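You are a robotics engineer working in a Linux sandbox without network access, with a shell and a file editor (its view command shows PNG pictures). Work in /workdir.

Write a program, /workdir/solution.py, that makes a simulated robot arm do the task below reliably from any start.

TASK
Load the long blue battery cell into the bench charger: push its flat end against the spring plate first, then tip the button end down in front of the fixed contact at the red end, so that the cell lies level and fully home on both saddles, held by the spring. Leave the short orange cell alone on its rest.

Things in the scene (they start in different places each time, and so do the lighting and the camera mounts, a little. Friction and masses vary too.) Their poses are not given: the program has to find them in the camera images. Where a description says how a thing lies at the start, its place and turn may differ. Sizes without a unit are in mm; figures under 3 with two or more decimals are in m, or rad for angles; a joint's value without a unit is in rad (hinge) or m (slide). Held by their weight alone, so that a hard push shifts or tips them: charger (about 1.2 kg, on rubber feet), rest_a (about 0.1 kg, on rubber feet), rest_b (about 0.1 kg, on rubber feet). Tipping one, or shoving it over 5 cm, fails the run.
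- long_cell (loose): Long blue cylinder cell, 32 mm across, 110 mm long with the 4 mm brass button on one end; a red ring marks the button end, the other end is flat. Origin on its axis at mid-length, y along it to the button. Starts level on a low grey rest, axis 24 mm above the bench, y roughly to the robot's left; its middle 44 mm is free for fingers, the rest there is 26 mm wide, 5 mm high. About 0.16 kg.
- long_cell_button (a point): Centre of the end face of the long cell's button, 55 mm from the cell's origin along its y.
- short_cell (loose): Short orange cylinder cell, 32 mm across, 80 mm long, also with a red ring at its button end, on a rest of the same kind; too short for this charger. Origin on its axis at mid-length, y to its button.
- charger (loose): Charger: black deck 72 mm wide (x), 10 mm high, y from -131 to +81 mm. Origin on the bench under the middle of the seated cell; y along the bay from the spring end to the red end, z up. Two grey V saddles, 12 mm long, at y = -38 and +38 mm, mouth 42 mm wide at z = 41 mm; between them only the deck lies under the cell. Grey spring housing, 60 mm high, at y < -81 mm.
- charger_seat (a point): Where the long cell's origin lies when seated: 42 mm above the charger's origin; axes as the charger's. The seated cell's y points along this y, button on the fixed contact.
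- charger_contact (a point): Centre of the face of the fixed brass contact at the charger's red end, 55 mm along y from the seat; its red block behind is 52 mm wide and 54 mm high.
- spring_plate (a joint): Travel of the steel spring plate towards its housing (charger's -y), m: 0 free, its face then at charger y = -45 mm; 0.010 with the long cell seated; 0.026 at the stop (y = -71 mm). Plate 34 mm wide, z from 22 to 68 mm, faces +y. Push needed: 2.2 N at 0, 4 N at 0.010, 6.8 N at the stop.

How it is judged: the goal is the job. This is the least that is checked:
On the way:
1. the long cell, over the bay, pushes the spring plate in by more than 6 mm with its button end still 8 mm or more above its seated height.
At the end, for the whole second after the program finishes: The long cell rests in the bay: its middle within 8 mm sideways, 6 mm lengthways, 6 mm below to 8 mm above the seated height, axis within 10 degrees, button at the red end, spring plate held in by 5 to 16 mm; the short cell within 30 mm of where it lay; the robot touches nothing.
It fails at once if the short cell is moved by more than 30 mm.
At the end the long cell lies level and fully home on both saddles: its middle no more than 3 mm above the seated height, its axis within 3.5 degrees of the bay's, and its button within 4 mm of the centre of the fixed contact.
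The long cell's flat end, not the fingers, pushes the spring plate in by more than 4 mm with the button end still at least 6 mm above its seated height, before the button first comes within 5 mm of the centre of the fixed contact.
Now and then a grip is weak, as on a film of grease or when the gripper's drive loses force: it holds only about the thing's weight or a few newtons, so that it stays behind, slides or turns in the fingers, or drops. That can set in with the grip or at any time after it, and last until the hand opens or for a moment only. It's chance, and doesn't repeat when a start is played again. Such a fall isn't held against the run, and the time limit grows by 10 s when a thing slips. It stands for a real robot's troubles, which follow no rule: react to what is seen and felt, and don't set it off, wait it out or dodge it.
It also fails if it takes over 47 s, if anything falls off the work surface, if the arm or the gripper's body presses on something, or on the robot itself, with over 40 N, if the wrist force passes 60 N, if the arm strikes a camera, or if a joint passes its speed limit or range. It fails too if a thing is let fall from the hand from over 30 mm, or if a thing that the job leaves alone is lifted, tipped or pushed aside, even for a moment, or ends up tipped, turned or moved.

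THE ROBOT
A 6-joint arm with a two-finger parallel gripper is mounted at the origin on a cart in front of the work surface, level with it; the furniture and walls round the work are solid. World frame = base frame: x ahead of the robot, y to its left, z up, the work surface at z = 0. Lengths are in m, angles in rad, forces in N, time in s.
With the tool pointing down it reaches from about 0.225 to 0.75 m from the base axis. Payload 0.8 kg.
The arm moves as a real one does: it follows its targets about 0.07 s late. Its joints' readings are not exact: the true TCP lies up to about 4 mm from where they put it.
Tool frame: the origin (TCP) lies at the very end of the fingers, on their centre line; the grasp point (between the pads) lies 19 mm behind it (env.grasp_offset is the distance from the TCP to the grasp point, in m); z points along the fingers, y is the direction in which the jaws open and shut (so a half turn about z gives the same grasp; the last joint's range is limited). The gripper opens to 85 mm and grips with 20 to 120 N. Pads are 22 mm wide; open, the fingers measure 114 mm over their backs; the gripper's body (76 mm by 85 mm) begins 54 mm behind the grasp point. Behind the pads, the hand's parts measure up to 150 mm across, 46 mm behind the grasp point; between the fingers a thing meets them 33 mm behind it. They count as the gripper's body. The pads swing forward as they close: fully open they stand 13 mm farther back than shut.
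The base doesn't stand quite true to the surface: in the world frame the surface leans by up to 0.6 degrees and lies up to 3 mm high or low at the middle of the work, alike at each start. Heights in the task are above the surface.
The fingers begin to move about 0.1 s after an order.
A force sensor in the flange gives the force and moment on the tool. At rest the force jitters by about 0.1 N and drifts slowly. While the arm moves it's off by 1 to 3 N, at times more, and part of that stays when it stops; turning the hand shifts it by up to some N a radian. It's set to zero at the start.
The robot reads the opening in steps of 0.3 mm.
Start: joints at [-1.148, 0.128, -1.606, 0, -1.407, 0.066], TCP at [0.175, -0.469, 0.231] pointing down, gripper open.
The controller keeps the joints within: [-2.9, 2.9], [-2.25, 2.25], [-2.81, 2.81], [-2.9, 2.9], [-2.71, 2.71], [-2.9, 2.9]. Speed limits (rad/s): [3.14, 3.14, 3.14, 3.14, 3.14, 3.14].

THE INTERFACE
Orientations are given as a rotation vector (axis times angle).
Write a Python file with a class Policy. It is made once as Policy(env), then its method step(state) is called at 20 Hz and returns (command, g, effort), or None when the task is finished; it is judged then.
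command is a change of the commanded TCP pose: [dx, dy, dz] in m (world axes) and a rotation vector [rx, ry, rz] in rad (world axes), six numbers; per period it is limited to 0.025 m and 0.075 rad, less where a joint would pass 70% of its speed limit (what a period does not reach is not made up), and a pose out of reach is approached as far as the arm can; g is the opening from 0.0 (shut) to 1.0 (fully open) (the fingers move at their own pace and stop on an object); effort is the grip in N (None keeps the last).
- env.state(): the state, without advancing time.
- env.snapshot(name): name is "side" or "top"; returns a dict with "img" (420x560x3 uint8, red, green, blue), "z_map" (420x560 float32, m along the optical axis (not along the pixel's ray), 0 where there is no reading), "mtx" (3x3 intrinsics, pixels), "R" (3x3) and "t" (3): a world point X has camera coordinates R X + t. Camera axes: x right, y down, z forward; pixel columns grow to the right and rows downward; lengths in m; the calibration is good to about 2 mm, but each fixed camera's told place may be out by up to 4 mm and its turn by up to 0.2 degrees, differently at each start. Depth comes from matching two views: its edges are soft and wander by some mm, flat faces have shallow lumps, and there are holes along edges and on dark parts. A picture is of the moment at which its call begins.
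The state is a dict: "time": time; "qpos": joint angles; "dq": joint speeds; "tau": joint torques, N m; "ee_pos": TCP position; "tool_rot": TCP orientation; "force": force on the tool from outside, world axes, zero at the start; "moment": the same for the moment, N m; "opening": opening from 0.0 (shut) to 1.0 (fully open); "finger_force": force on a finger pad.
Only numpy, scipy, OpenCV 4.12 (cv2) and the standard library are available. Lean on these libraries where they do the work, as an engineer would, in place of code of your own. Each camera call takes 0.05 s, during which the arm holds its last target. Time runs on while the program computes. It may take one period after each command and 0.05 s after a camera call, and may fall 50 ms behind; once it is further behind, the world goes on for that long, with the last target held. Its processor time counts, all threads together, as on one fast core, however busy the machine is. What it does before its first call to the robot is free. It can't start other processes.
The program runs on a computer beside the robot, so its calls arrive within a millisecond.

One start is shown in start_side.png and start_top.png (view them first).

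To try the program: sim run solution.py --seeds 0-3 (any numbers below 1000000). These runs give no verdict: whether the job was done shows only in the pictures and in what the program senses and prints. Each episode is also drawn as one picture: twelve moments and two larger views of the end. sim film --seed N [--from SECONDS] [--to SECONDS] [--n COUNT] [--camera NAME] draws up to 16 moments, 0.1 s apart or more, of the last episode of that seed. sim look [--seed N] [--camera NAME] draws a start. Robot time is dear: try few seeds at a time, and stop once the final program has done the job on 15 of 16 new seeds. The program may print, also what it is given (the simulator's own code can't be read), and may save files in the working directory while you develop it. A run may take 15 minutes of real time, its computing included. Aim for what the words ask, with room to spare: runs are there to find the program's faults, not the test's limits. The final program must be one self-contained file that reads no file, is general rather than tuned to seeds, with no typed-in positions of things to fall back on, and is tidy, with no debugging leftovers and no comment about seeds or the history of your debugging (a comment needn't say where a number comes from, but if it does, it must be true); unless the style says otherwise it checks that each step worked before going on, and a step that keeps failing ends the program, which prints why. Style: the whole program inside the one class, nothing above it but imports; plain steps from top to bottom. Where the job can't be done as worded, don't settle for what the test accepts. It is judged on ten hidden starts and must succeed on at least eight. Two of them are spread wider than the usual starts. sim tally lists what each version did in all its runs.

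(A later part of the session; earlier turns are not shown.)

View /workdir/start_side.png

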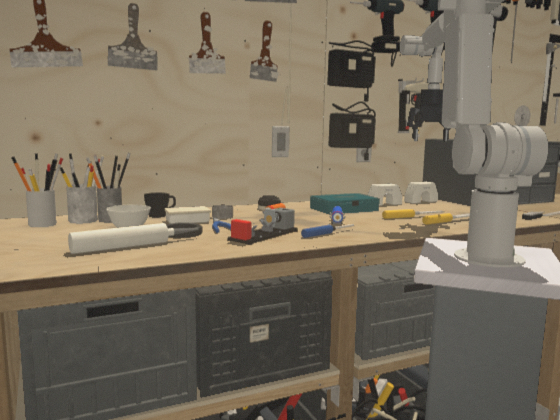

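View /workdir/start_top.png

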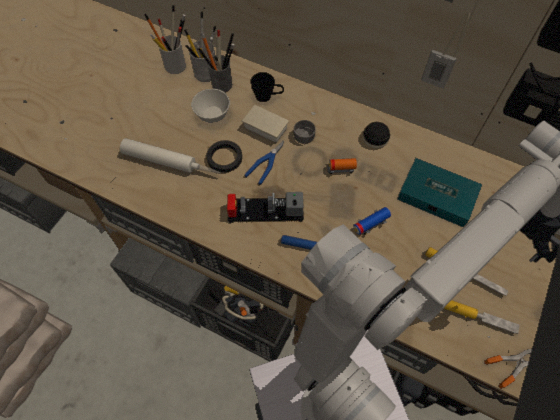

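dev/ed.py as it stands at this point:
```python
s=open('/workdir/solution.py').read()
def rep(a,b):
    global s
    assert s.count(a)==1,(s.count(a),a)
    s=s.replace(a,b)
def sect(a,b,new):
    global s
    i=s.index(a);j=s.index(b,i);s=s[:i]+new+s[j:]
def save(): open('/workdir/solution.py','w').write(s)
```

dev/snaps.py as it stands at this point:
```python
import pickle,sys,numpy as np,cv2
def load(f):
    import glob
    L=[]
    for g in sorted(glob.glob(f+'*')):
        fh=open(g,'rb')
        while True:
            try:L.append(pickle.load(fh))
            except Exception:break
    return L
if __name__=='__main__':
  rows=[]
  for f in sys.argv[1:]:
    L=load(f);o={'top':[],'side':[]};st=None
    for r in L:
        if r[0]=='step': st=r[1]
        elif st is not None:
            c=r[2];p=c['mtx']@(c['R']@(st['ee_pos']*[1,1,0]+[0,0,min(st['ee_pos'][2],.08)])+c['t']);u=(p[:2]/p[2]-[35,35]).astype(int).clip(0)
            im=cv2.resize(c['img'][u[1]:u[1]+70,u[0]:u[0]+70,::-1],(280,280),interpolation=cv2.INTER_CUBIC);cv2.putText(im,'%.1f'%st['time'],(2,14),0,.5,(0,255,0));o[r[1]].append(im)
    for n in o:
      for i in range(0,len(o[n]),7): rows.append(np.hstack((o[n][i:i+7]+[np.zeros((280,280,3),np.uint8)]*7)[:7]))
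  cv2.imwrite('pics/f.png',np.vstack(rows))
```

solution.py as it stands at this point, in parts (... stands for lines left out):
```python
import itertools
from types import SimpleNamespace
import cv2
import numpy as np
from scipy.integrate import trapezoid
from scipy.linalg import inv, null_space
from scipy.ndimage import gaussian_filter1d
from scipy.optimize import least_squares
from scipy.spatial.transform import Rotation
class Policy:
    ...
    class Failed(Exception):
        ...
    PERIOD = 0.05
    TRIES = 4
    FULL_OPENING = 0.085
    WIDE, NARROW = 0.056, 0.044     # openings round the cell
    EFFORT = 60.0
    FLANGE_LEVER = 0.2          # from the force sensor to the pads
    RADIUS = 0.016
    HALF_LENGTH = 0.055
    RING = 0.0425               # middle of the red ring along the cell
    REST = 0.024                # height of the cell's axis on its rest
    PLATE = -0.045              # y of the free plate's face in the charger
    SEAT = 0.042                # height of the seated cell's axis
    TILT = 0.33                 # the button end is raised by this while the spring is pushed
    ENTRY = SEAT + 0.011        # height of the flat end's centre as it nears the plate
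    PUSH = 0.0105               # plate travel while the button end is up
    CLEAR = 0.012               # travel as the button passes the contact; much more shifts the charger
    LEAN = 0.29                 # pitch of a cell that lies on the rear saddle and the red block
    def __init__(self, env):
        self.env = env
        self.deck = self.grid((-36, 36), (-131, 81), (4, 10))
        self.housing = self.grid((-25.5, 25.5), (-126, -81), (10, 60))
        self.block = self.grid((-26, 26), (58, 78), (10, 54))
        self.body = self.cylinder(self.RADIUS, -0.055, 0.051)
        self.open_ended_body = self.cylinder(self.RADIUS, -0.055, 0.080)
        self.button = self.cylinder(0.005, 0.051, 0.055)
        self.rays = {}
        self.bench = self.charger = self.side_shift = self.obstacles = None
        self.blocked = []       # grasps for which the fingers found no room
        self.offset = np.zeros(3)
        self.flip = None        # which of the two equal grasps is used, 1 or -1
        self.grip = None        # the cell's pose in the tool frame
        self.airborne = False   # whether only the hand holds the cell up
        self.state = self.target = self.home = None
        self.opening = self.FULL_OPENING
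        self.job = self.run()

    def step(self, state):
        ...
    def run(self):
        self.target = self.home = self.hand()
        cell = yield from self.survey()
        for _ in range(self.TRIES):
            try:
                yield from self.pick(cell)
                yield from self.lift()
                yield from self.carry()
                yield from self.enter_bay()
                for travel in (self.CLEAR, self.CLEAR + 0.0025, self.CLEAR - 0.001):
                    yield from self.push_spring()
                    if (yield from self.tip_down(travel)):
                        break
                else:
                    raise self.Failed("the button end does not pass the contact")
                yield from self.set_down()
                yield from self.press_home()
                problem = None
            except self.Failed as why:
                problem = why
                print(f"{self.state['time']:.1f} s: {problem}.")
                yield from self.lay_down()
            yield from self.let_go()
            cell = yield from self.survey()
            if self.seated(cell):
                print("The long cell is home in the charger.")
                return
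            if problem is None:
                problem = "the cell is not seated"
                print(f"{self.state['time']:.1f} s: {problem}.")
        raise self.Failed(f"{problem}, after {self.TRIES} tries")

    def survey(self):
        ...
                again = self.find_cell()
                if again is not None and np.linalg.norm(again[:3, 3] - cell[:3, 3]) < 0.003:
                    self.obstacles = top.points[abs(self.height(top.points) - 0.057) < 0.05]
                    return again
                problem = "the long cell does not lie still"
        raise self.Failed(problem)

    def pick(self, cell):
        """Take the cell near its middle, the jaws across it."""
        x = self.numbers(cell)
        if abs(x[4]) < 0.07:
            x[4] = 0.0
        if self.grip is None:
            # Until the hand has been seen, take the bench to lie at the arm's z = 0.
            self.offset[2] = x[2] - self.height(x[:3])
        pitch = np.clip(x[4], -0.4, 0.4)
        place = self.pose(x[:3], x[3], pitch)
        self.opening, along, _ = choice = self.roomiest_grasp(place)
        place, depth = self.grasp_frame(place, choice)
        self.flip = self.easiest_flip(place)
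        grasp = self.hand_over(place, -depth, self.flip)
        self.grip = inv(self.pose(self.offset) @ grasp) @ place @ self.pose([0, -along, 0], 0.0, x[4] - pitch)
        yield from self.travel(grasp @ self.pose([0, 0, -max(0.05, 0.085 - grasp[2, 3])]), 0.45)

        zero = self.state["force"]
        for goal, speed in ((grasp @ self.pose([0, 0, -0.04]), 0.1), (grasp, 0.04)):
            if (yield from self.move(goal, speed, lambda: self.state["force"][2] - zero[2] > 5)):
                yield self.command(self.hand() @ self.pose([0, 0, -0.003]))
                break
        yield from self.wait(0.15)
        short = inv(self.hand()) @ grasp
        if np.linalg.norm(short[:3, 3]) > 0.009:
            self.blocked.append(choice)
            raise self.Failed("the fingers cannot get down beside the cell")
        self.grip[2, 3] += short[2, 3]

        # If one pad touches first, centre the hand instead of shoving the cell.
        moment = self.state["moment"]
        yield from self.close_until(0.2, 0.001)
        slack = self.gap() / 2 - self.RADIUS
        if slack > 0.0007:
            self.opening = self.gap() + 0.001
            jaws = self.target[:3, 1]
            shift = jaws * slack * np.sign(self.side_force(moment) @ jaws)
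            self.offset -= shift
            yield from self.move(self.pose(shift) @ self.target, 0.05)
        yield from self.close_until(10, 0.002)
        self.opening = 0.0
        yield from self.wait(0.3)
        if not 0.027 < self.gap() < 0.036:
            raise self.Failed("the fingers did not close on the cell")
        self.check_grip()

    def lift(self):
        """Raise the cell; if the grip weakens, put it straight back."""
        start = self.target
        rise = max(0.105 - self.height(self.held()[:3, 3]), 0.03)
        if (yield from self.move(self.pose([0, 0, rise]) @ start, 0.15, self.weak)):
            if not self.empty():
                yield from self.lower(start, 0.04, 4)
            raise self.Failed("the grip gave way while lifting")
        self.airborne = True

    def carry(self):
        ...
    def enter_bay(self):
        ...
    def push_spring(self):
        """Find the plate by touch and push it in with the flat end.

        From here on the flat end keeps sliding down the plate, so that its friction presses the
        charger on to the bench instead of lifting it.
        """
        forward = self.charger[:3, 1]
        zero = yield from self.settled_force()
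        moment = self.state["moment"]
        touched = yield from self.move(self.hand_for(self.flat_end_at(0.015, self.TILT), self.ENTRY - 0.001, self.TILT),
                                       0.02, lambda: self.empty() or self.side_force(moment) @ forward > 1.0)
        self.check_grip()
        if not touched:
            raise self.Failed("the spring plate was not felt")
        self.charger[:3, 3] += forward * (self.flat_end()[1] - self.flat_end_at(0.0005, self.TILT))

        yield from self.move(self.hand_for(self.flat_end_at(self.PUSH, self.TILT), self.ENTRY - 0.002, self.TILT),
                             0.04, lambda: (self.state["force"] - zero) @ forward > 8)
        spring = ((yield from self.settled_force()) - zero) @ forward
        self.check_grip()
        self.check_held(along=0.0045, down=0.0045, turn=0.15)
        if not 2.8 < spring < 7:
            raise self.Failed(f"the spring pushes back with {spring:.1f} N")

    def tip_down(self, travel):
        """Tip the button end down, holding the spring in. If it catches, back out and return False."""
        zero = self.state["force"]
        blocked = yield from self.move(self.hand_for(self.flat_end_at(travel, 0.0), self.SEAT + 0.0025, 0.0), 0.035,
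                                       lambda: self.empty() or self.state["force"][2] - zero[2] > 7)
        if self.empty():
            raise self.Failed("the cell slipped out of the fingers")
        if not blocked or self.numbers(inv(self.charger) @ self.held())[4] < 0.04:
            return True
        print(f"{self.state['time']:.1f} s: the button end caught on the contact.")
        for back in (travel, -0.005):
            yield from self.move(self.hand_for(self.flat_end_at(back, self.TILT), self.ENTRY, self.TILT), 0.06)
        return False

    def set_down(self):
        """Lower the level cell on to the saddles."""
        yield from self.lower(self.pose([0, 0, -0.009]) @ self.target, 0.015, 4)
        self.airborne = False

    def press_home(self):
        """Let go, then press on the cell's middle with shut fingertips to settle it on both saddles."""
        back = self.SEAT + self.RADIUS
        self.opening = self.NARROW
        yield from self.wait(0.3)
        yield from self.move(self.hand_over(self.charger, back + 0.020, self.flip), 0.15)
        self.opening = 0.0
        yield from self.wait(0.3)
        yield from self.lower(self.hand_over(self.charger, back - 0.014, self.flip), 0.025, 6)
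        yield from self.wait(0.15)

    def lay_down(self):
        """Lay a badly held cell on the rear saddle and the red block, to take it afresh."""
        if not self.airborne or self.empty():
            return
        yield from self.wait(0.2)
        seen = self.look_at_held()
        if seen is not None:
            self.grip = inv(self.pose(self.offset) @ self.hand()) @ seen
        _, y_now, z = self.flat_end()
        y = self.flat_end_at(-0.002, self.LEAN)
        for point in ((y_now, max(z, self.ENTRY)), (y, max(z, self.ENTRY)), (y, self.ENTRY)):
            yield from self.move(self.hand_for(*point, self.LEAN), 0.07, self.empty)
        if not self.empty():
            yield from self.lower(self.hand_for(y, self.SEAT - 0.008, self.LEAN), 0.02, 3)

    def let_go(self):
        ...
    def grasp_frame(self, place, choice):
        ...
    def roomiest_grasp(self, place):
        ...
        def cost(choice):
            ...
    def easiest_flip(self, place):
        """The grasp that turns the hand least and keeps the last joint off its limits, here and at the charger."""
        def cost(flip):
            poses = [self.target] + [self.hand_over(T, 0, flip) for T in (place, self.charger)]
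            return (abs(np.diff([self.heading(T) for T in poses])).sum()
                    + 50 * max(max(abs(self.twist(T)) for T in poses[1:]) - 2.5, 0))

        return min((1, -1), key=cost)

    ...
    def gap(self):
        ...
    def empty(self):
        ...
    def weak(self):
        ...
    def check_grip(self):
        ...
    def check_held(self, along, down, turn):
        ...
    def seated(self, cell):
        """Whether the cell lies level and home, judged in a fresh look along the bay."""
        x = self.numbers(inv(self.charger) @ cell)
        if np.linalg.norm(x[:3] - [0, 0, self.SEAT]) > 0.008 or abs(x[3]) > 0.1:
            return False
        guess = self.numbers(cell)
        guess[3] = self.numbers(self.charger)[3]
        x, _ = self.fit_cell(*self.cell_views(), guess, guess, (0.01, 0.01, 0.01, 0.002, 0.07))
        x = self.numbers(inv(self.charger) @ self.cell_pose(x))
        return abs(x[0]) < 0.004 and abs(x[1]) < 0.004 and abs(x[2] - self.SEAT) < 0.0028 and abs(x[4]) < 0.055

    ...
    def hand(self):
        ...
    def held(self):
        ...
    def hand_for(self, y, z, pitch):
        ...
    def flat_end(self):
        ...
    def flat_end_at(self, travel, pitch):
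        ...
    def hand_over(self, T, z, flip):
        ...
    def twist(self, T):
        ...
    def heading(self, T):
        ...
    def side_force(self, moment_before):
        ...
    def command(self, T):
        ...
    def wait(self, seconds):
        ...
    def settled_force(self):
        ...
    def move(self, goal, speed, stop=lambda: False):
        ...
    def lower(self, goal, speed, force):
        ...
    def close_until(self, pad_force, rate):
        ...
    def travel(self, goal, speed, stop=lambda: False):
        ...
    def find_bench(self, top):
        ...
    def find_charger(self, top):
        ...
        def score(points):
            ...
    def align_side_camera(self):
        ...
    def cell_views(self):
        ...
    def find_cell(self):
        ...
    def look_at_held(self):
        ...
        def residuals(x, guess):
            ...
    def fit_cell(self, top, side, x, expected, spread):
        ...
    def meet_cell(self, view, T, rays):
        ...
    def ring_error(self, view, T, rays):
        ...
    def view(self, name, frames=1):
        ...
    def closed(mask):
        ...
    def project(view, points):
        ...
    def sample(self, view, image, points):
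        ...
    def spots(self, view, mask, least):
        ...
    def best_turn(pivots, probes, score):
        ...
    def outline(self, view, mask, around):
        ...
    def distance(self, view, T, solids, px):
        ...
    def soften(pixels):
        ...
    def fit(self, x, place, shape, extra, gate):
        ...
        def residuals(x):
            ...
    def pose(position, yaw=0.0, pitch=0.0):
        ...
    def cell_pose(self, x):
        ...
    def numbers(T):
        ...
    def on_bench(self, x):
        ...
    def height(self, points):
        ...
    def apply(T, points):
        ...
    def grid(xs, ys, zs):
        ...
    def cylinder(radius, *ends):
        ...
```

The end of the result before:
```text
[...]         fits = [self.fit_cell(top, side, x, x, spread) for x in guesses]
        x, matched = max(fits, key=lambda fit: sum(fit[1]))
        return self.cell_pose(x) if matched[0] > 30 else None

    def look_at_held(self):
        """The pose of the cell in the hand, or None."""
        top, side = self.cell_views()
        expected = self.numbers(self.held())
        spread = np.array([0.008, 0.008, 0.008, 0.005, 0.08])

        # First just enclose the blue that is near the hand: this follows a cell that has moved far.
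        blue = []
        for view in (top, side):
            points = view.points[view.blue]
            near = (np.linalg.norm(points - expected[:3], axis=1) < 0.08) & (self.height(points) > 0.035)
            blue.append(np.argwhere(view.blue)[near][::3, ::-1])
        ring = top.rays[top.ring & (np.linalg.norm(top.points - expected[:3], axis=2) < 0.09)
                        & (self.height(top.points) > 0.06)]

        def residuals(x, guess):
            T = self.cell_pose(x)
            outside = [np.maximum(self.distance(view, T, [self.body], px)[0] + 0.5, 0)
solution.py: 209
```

```bash
cd /workdir/dev; python3 - <<'E'
from ed import *
rep('''                yield from self.pick(cell)
''','''                yield from self.reach(cell)
                yield from self.grasp()
''')
rep('''    def pick(self, cell):
        """Take the cell near its middle, the jaws across it."""''','''    def reach(self, cell):
        """Bring the open fingers down on both sides of the cell, near its middle."""''')
rep('''        # If one pad touches first, centre the hand instead of shoving the cell.
''','''    def grasp(self):
        """Close the fingers; if one pad touches first, centre the hand instead of shoving the cell."""
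''')
rep('''            if not self.empty():
                yield from self.lower(start, 0.04, 4)
''','''            if not self.empty():
                risen = self.target[2, 3] - start[2, 3]
                yield from self.move(self.pose([0, 0, min(risen, 0.02)]) @ start, 0.08)
                yield from self.lower(start, 0.03, 4)
''')
rep('''        touched = yield from self.move(self.hand_for(self.flat_end_at(0.015, self.TILT), self.ENTRY - 0.001, self.TILT),
                                       0.02, lambda:''','''        beyond = self.hand_for(self.flat_end_at(0.015, self.TILT), self.ENTRY - 0.001, self.TILT)
        touched = yield from self.move(beyond, 0.02, lambda:''')
rep('''        yield from self.move(self.hand_for(self.flat_end_at(self.PUSH, self.TILT), self.ENTRY - 0.002, self.TILT),
                             0.04, lambda:''','''        pushed = self.hand_for(self.flat_end_at(self.PUSH, self.TILT), self.ENTRY - 0.002, self.TILT)
        yield from self.move(pushed, 0.04, lambda:''')
rep('''        blocked = yield from self.move(self.hand_for(self.flat_end_at(travel, 0.0), self.SEAT + 0.0025, 0.0), 0.035,
                                       lambda:''','''        level = self.hand_for(self.flat_end_at(travel, 0.0), self.SEAT + 0.0025, 0.0)
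        blocked = yield from self.move(level, 0.035, lambda:''')
rep('''        yield from self.lower(self.pose([0, 0, -0.009]) @ self.target, 0.015, 4)
''','''        if not (yield from self.lower(self.pose([0, 0, -0.009]) @ self.target, 0.015, 4)):
            seen = self.look_at_held()    # a slipping grip hides the saddles from the force sensor
            if seen is None or self.height(seen[:3, 3]) > self.SEAT + 0.008:
                raise self.Failed("the cell did not come down on the saddles")
''')
rep('''        yield from self.lower(self.hand_over(self.charger, back - 0.014, self.flip), 0.025, 6)
''','''        if not (yield from self.lower(self.hand_over(self.charger, back - 0.014, self.flip), 0.025, 6)):
            raise self.Failed("the fingertips did not meet the cell")
''')
rep('''        return abs(x[0]) < 0.004 and''','''        print(f"The cell's middle is {np.round((x[:3] - [0, 0, self.SEAT]) * 1000, 1)} mm from the seat, "
              f"its pitch {np.degrees(x[4]):.1f} degrees.")
        return abs(x[0]) < 0.004 and''')
rep("# the cell's pose in the tool frame","# the cell's pose in the tool frame; None before the first reach")
rep('"""The grasp that turns the hand least and keeps the last joint off its limits, here and at the charger."""','"""The grasp that turns the hand least and keeps the last joint off its limits."""')
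save()
E
sed -i "s/'pick carry/'grasp carry/; s/n!='pick'/n!='grasp'/" dbg.py
cd ..; awk 'length>118{print FILENAME": "FNR}' solution.py; sim run solution.py --seeds 100-107
```

```text
seed 100: ran (20.04 s, 0.19 s of it while the program computed)
  peaks (forces smoothed over 0.04 s; joint_speed as a share of its limit): {'wrist_N': 16.23, 'joint_speed': 0.47}
  printed:
    The cell's middle is [1.1 1.3 1.2] mm from the seat, its pitch 0.1 degrees.
    The long cell is home in the charger.
seed 101: ran (19.64 s, 0.19 s of it while the program computed)
  peaks (forces smoothed over 0.04 s; joint_speed as a share of its limit): {'wrist_N': 17.08, 'joint_speed': 0.39}
  printed:
    The cell's middle is [0.9 1.  0.6] mm from the seat, its pitch -0.4 degrees.
    The long cell is home in the charger.
seed 102: ran (19.68 s, 0.18 s of it while the program computed)
  peaks (forces smoothed over 0.04 s; joint_speed as a share of its limit): {'wrist_N': 16.48, 'joint_speed': 0.47}
  printed:
    The cell's middle is [ 2.3  1.1 -0.4] mm from the seat, its pitch -1.4 degrees.
    The long cell is home in the charger.
seed 103: ran (19.38 s, 0.13 s of it while the program computed)
  peaks (forces smoothed over 0.04 s; joint_speed as a share of its limit): {'wrist_N': 22.89, 'joint_speed': 0.54}
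  printed:
    The cell's middle is [2.  0.3 0.2] mm from the seat, its pitch -0.1 degrees.
    The long cell is home in the charger.
seed 104: ran (19.77 s, 0.12 s of it while the program computed)
  peaks (forces smoothed over 0.04 s; joint_speed as a share of its limit): {'wrist_N': 14.08, 'joint_speed': 0.46}
  printed:
    The cell's middle is [-0.   1.1  0.8] mm from the seat, its pitch -0.5 degrees.
    The long cell is home in the charger.
seed 105: ran (20.41 s, 0.11 s of it while the program computed)
  peaks (forces smoothed over 0.04 s; joint_speed as a share of its limit): {'wrist_N': 14.43, 'joint_speed': 0.43}
  printed:
    The cell's middle is [0.9 0.9 0.4] mm from the seat, its pitch -1.6 degrees.
    The long cell is home in the charger.
seed 106: ran (19.75 s)
  peaks (forces smoothed over 0.04 s; joint_speed as a share of its limit): {'wrist_N': 14.03, 'joint_speed': 0.52}
  printed:
    The cell's middle is [-0.7  1.3  0.9] mm from the seat, its pitch 0.2 degrees.
    The long cell is home in the charger.
seed 107: ran (19.53 s, 0.13 s of it while the program computed)
  peaks (forces smoothed over 0.04 s; joint_speed as a share of its limit): {'wrist_N': 18.36, 'joint_speed': 0.39}
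  printed:
    The cell's middle is [1.1 1.1 0.3] mm from the seat, its pitch 0.0 degrees.
    The long cell is home in the charger.
seed 100 drawn, picture: /workdir/pics/film_40_100.png
seed 101 drawn, picture: /workdir/pics/film_40_101.png
seed 102 drawn, picture: /workdir/pics/film_40_102.png
seed 103 drawn, picture: /workdir/pics/film_40_103.png
seed 104 drawn, picture: /workdir/pics/film_40_104.png
seed 105 drawn, picture: /workdir/pics/film_40_105.png
seed 106 drawn, picture: /workdir/pics/film_40_106.png
seed 107 drawn, picture: /workdir/pics/film_40_107.png
8 run
```

```bash
cd /workdir; sim run solution.py --seeds 108-115; sim film --seed 103 --from 4.5 --to 16 --n 16 --camera side; python3 - <<'E'
import cv2,glob,numpy as np
ims=[]
for s in range(100,116):
    im=cv2.imread(sorted(glob.glob(f'pics/film_*_{s}.png'))[-1])
    a=cv2.resize(im[675+140:675+270,200:460],None,fx=1.85,fy=1.85,interpolation=cv2.INTER_CUBIC)
    b=cv2.resize(im[675+195:675+265,790:1000],(a.shape[1],160),interpolation=cv2.INTER_CUBIC)
    t=np.vstack([a,b]);cv2.putText(t,str(s),(3,16),0,.6,(0,255,255),2);ims.append(t)
cv2.imwrite('pics/ends.png',np.vstack([np.hstack(ims[i:i+4]) for i in range(0,16,4)]))
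E
```

View /workdir/pics/ends.png

```text
seed 108: ran (19.82 s, 0.12 s of it while the program computed)
  peaks (forces smoothed over 0.04 s; joint_speed as a share of its limit): {'wrist_N': 18.02, 'joint_speed': 0.46}
  printed:
    The cell's middle is [0.5 1.4 0.7] mm from the seat, its pitch 0.3 degrees.
    The long cell is home in the charger.
seed 109: ran (19.41 s, 0.16 s of it while the program computed)
  peaks (forces smoothed over 0.04 s; joint_speed as a share of its limit): {'wrist_N': 18.93, 'joint_speed': 0.44}
  printed:
    The cell's middle is [0.6 1.3 0.2] mm from the seat, its pitch -0.8 degrees.
    The long cell is home in the charger.
seed 110: ran (19.44 s, 0.14 s of it while the program computed)
  peaks (forces smoothed over 0.04 s; joint_speed as a share of its limit): {'wrist_N': 13.12, 'joint_speed': 0.41}
  printed:
    The cell's middle is [0.6 1.3 0. ] mm from the seat, its pitch -0.8 degrees.
    The long cell is home in the charger.
seed 111: ran (19.44 s, 0.14 s of it while the program computed)
  peaks (forces smoothed over 0.04 s; joint_speed as a share of its limit): {'wrist_N': 15.04, 'joint_speed': 0.41}
  printed:
    The cell's middle is [ 0.6  1.3 -0.5] mm from the seat, its pitch -0.5 degrees.
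    The long cell is home in the charger.
seed 112: ran (19.95 s, 0.05 s of it while the program computed)
  peaks (forces smoothed over 0.04 s; joint_speed as a share of its limit): {'wrist_N': 16.65, 'joint_speed': 0.47}
  printed:
    The cell's middle is [0.1 1.4 0.5] mm from the seat, its pitch -0.4 degrees.
    The long cell is home in the charger.
seed 113: ran (19.52 s, 0.07 s of it while the program computed)
  peaks (forces smoothed over 0.04 s; joint_speed as a share of its limit): {'wrist_N': 14.5, 'joint_speed': 0.39}
  printed:
    The cell's middle is [ 1.9  0.9 -0.5] mm from the seat, its pitch -1.3 degrees.
    The long cell is home in the charger.
seed 114: ran (19.56 s, 0.06 s of it while the program computed)
  peaks (forces smoothed over 0.04 s; joint_speed as a share of its limit): {'wrist_N': 15.2, 'joint_speed': 0.48}
  printed:
    The cell's middle is [ 1.4  1.1 -0.8] mm from the seat, its pitch -0.9 degrees.
    The long cell is home in the charger.
seed 115: ran (20.08 s, 0.13 s of it while the program computed)
  peaks (forces smoothed over 0.04 s; joint_speed as a share of its limit): {'wrist_N': 16.86, 'joint_speed': 0.48}
  printed:
    The cell's middle is [ 1.4  1.  -0. ] mm from the seat, its pitch -0.5 degrees.
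    The long cell is home in the charger.
seed 108 drawn, picture: /workdir/pics/film_48_108.png
seed 109 drawn, picture: /workdir/pics/film_48_109.png
seed 110 drawn, picture: /workdir/pics/film_48_110.png
seed 111 drawn, picture: /workdir/pics/film_48_111.png
seed 112 drawn, picture: /workdir/pics/film_48_112.png
seed 113 drawn, picture: /workdir/pics/film_48_113.png
seed 114 drawn, picture: /workdir/pics/film_48_114.png
seed 115 drawn, picture: /workdir/pics/film_48_115.png
8 run
picture: /workdir/pics/part_2_103.png
```

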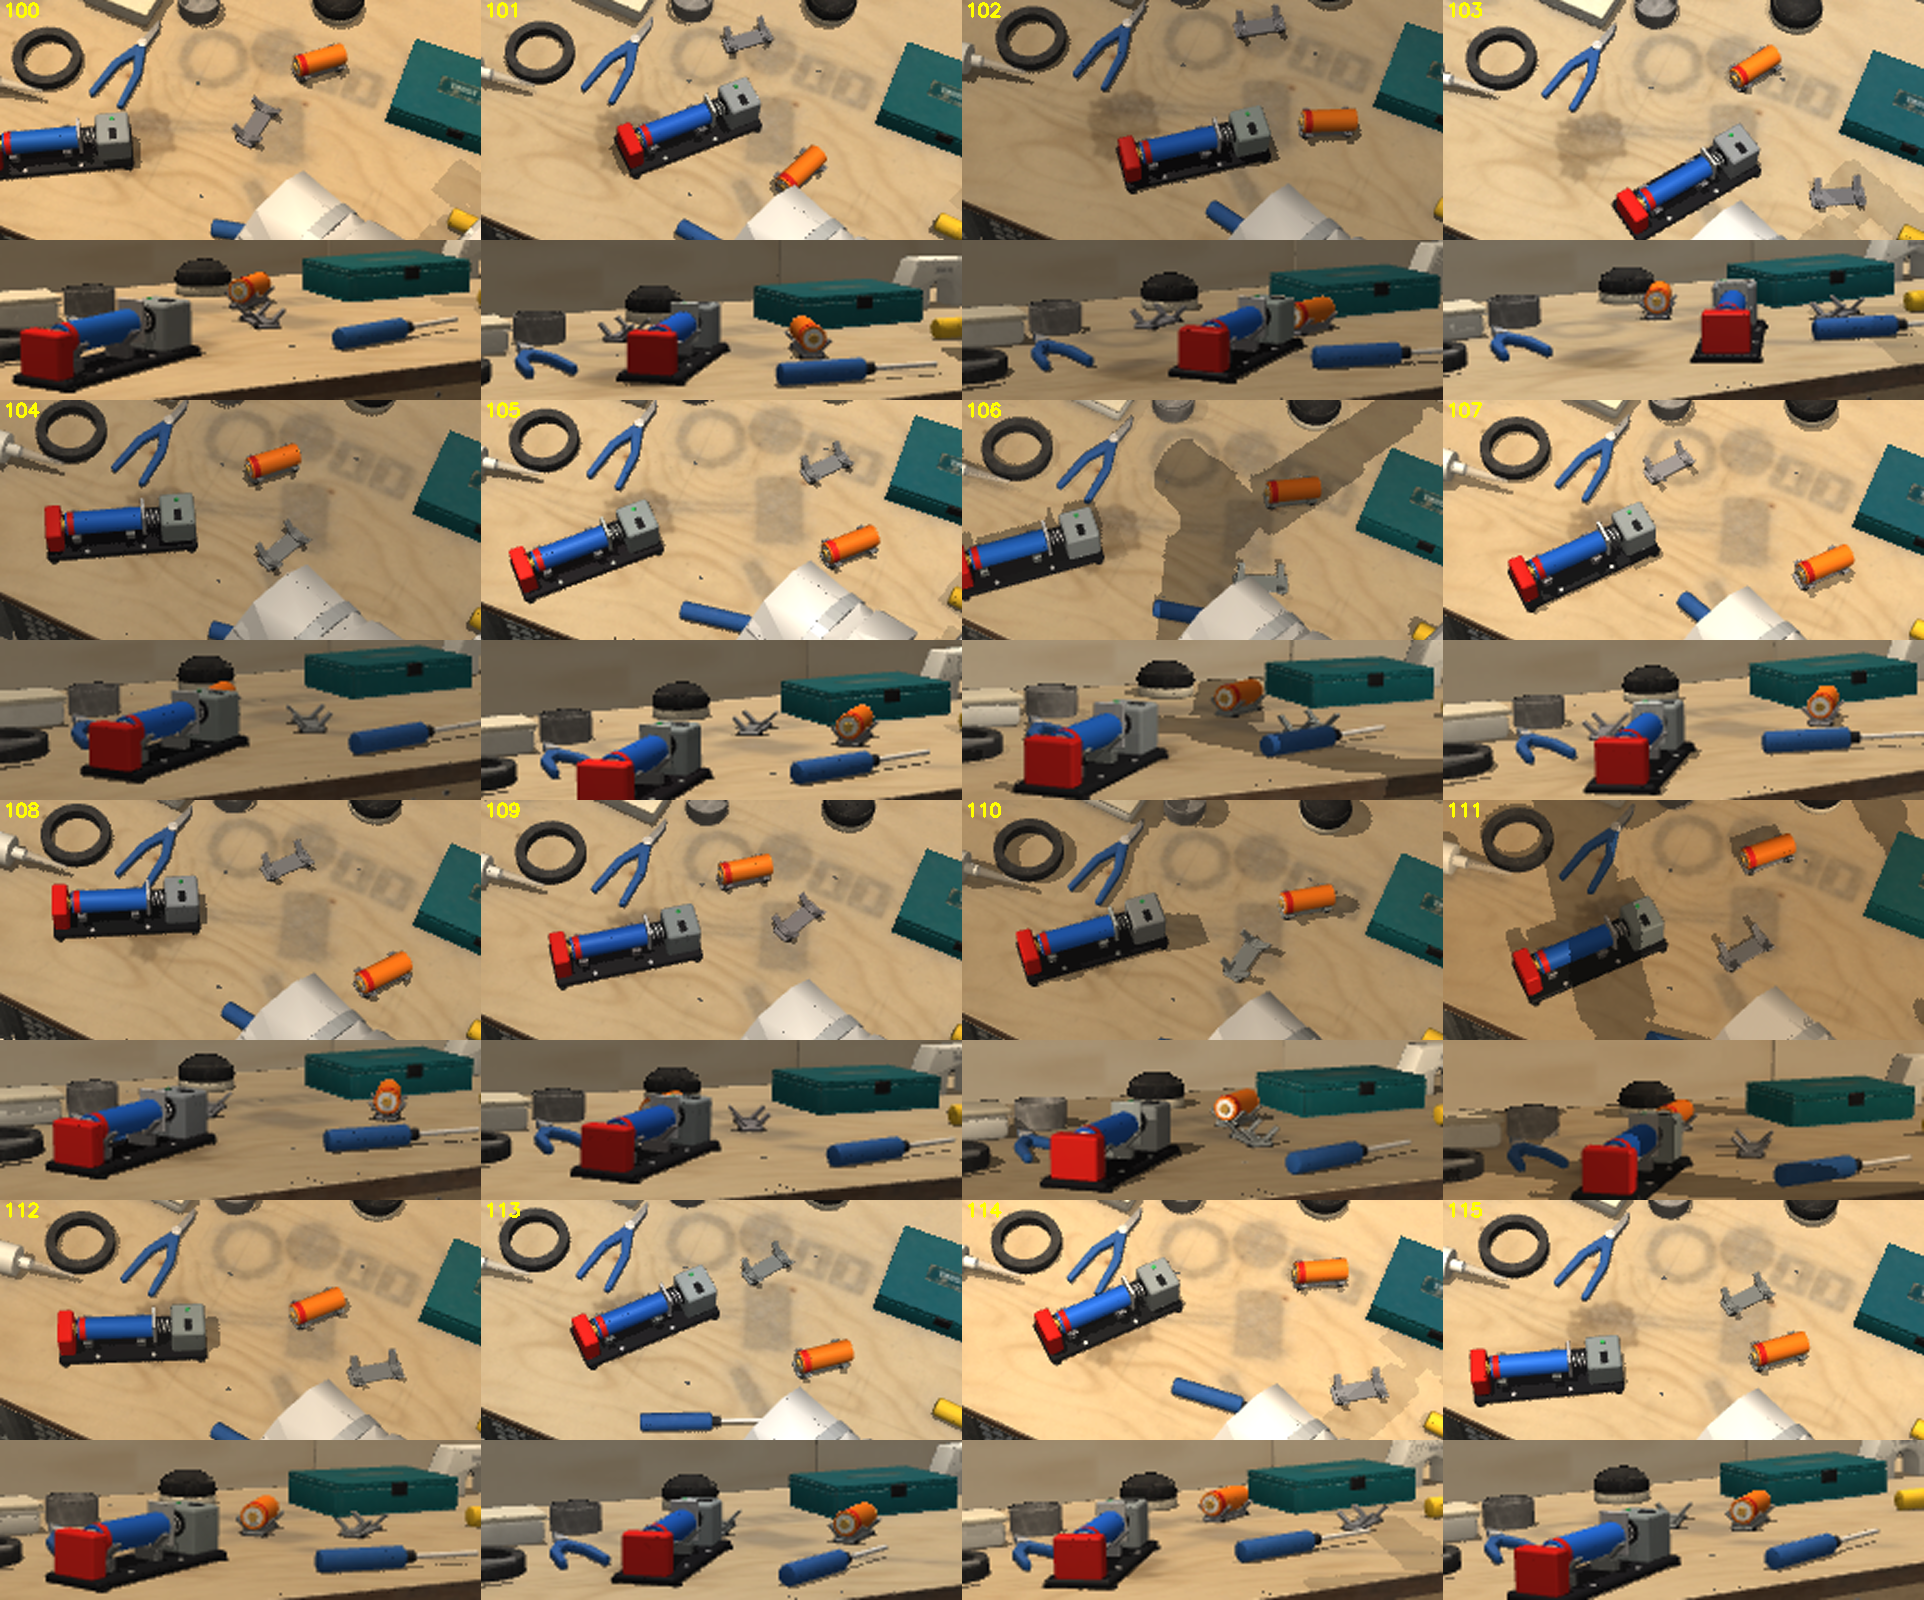

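```bash
cd /workdir; cat > dev/t7.py <<'E'
import sys;sys.path.insert(0,'dev');sys.path.insert(0,'.')
from snaps import *
from solution import Policy
from scipy.spatial.transform import Rotation as R
np.set_printoptions(suppress=True,precision=1)
class Env:
    grasp_offset=.0187
    def snapshot(s,n): return s.c[n]
L=load('data/r19673_2008.pkl');e=Env();p=Policy(e);e.c={'top':L[0][2],'side':L[2][2]}
top=p.view('top');p.find_bench(top);p.find_charger(top);first=dict(e.c)
for r in L[4:]:
    if r[0]=='step':st=r[1]
    else:
        e.c[r[1]]=r[2]
        if r[1]=='side' and st['time']>5:break
def reset():
    p.state=dict(st);p.target=p.home=p.hand();sg=np.sign(p.target[1,0]);p.flip=sg;p.grip=np.array([[0,sg,0,0],[sg,0,0,0],[0,0,-1,-.0187],[0,0,0,1]]);p.offset=np.array([1,2,-1.5])/1e3;p.opening=0
def drive(name,g,hook=lambda i:None):
    i=0;mx=0
    try:
        for i,(c,_,_) in enumerate(g):
            mx=max(mx,np.linalg.norm(c[:3])/.025,np.linalg.norm(c[3:])/.075);p.state['ee_pos']=p.target[:3,3];p.state['tool_rot']=R.from_matrix(p.target[:3,:3]).as_rotvec();hook(i)
    except p.Failed as w: print('  Failed:',w)
    print(name,i,'steps; share of step limit %.2f'%mx,'flat end',p.flat_end()*1e3)
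reset();print(p.flat_end()*1e3);p.airborne=True;drive('lay_down',p.lay_down())
reset();drive('lift',p.lift(),lambda i:p.state.update(finger_force=5 if i>3 else 60))
reset();drive('set_down',p.set_down());reset();drive('press',p.press_home())
reset();e.c=dict(first);t=dict(first['top']);t['img']=t['img'].copy();b=p.view('top').blue;t['img'][b]=(140,115,85);e.c['top']=t;drive('survey, no cell',p.survey())
E
python3 dev/t7.py; sim tally | tail -15; rm -rf data __pycache__; grep -n "open(\|seed\|debug" solution.py; wc -l solution.py
```

```text
version 1, dev/grab.py: 8 runs, on seeds 0-7; peak wrist force 0 N, highest fall 0 mm, largest shift of a thing to be left alone 0 mm
version 2, dev/e1.py: 3 runs, on seeds 0-2; peak wrist force 21 N, highest fall 0 mm, largest shift of a thing to be left alone 5 mm
version 3, dev/run.py: 4 runs, on seeds 0-3; peak wrist force 15 N, highest fall 0 mm, largest shift of a thing to be left alone 1 mm
version 4, dev/run.py: 4 runs, on seeds 1,3-5; peak wrist force 19 N, highest fall 0 mm, largest shift of a thing to be left alone 1 mm
version 5, dev/run.py: 2 runs, on seeds 1,6; peak wrist force 16 N, highest fall 1 mm, largest shift of a thing to be left alone 1 mm
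version 6, dev/run.py: 2 runs, on seeds 6-7; peak wrist force 20 N, highest fall 0 mm, largest shift of a thing to be left alone 2 mm
version 7, dev/run.py: 2 runs, on seeds 5,8; peak wrist force 26 N, highest fall 66 mm, largest shift of a thing to be left alone 8 mm
version 8, dev/run.py: 1 runs, on seeds 8; peak wrist force 1 N, highest fall 0 mm, largest shift of a thing to be left alone 0 mm
version 9, dev/run.py: 3 runs, on seeds 8-10; peak wrist force 23 N, highest fall 39 mm, largest shift of a thing to be left alone 5 mm
version 10, dev/run.py: 1 runs, on seeds 8; peak wrist force 17 N, highest fall 40 mm, largest shift of a thing to be left alone 4 mm
version 11, dev/run.py: 2 runs, on seeds 11-12; peak wrist force 20 N, highest fall 41 mm, largest shift of a thing to be left alone 1 mm
version 12, solution.py as it stands: 16 runs, on seeds 100-115; peak wrist force 23 N, highest fall 0 mm, largest shift of a thing to be left alone 1 mm
764 solution.py
Traceback (most recent call last):
  File "/workdir/dev/t7.py", line 15, in <module>
    if r[1]=='side' and st['time']>5:break
                        ^^
NameError: name 'st' is not defined. Did you mean: 'set'?
```

```bash
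cd /workdir; cat > dev/t7.py <<'E'
import sys;sys.path.insert(0,'.')
import numpy as np
from solution import Policy
from scipy.spatial.transform import Rotation as R
np.set_printoptions(suppress=True,precision=1)
class Env: grasp_offset=.0187
p=Policy(Env());p.bench=np.zeros(3);p.charger=p.pose([.55,.05,0],-.1);p.flip=-1
def sync(): p.state['ee_pos']=p.target[:3,3];p.state['tool_rot']=R.from_matrix(p.target[:3,:3]).as_rotvec()
def reset(y,z,th,moved=np.eye(4)):
    p.state=dict(time=0,force=np.zeros(3),moment=np.zeros(3),opening=.35,finger_force=60)
    p.grip=np.linalg.inv(p.hand_over(np.eye(4),-.0187,-1));p.target=p.home=p.hand_for(y,z,th);sync();p.airborne=True;p.opening=0
    seen=p.held()@moved;p.look_at_held=lambda:seen
def drive(name,g,hook=lambda i:None):
    i=mx=0
    try:
        for i,(c,_,_) in enumerate(g):
            mx=max(mx,np.linalg.norm(c[:3])/.025,np.linalg.norm(c[3:])/.075);sync();hook(i)
    except p.Failed as w: print('  Failed:',w)
    print(name,i,'steps; share of step limit %.2f'%mx,'flat end',p.flat_end()*1e3,'pitch %.2f'%p.numbers(p.held())[4])
reset(-.04,.095,.33,p.pose([0,.01,-.005],0,-.3));drive('lay_down hover',p.lay_down())
reset(-.05,.051,.33,p.pose([0,.008,0]));drive('lay_down pushed',p.lay_down())
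reset(-.055,.024,0);drive('lift',p.lift(),lambda i:p.state.update(finger_force=5 if i>6 else 60))
reset(-.057,.0445,0);drive('set_down',p.set_down())
reset(-.057,.0445,0);drive('press',p.press_home())
reset(-.057,.0445,0);p.home=p.hand_over(p.pose([.175,-.469,0],.35),.231,-1);p.view=lambda *a:None;p.find_charger=lambda t:True;p.find_cell=lambda:None;drive('survey',p.survey())
E
python3 dev/t7.py; rm -rf __pycache__; sim tally | tail -1
```

```text
lay_down hover 65 steps; share of step limit 0.50 flat end [ -0.  -38.4  34. ] pitch 0.29
lay_down pushed 42 steps; share of step limit 0.19 flat end [ -0.  -38.4  34. ] pitch 0.29
  Failed: the grip gave way while lifting
lift 38 steps; share of step limit 0.29 flat end [  0. -55.  24.] pitch -0.00
set_down 19 steps; share of step limit 0.03 flat end [  0.  -57.   35.5] pitch -0.00
  Failed: the fingertips did not meet the cell
press 57 steps; share of step limit 0.30 flat end [  0.  -55.   62.7] pitch -0.00
  Failed: the long cell cannot be found
survey 119 steps; share of step limit 0.96 flat end [-469.3 -786.4  249.7] pitch -0.00
version 12, solution.py as it stands: 16 runs, on seeds 100-115; peak wrist force 23 N, highest fall 0 mm, largest shift of a thing to be left alone 1 mm
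```

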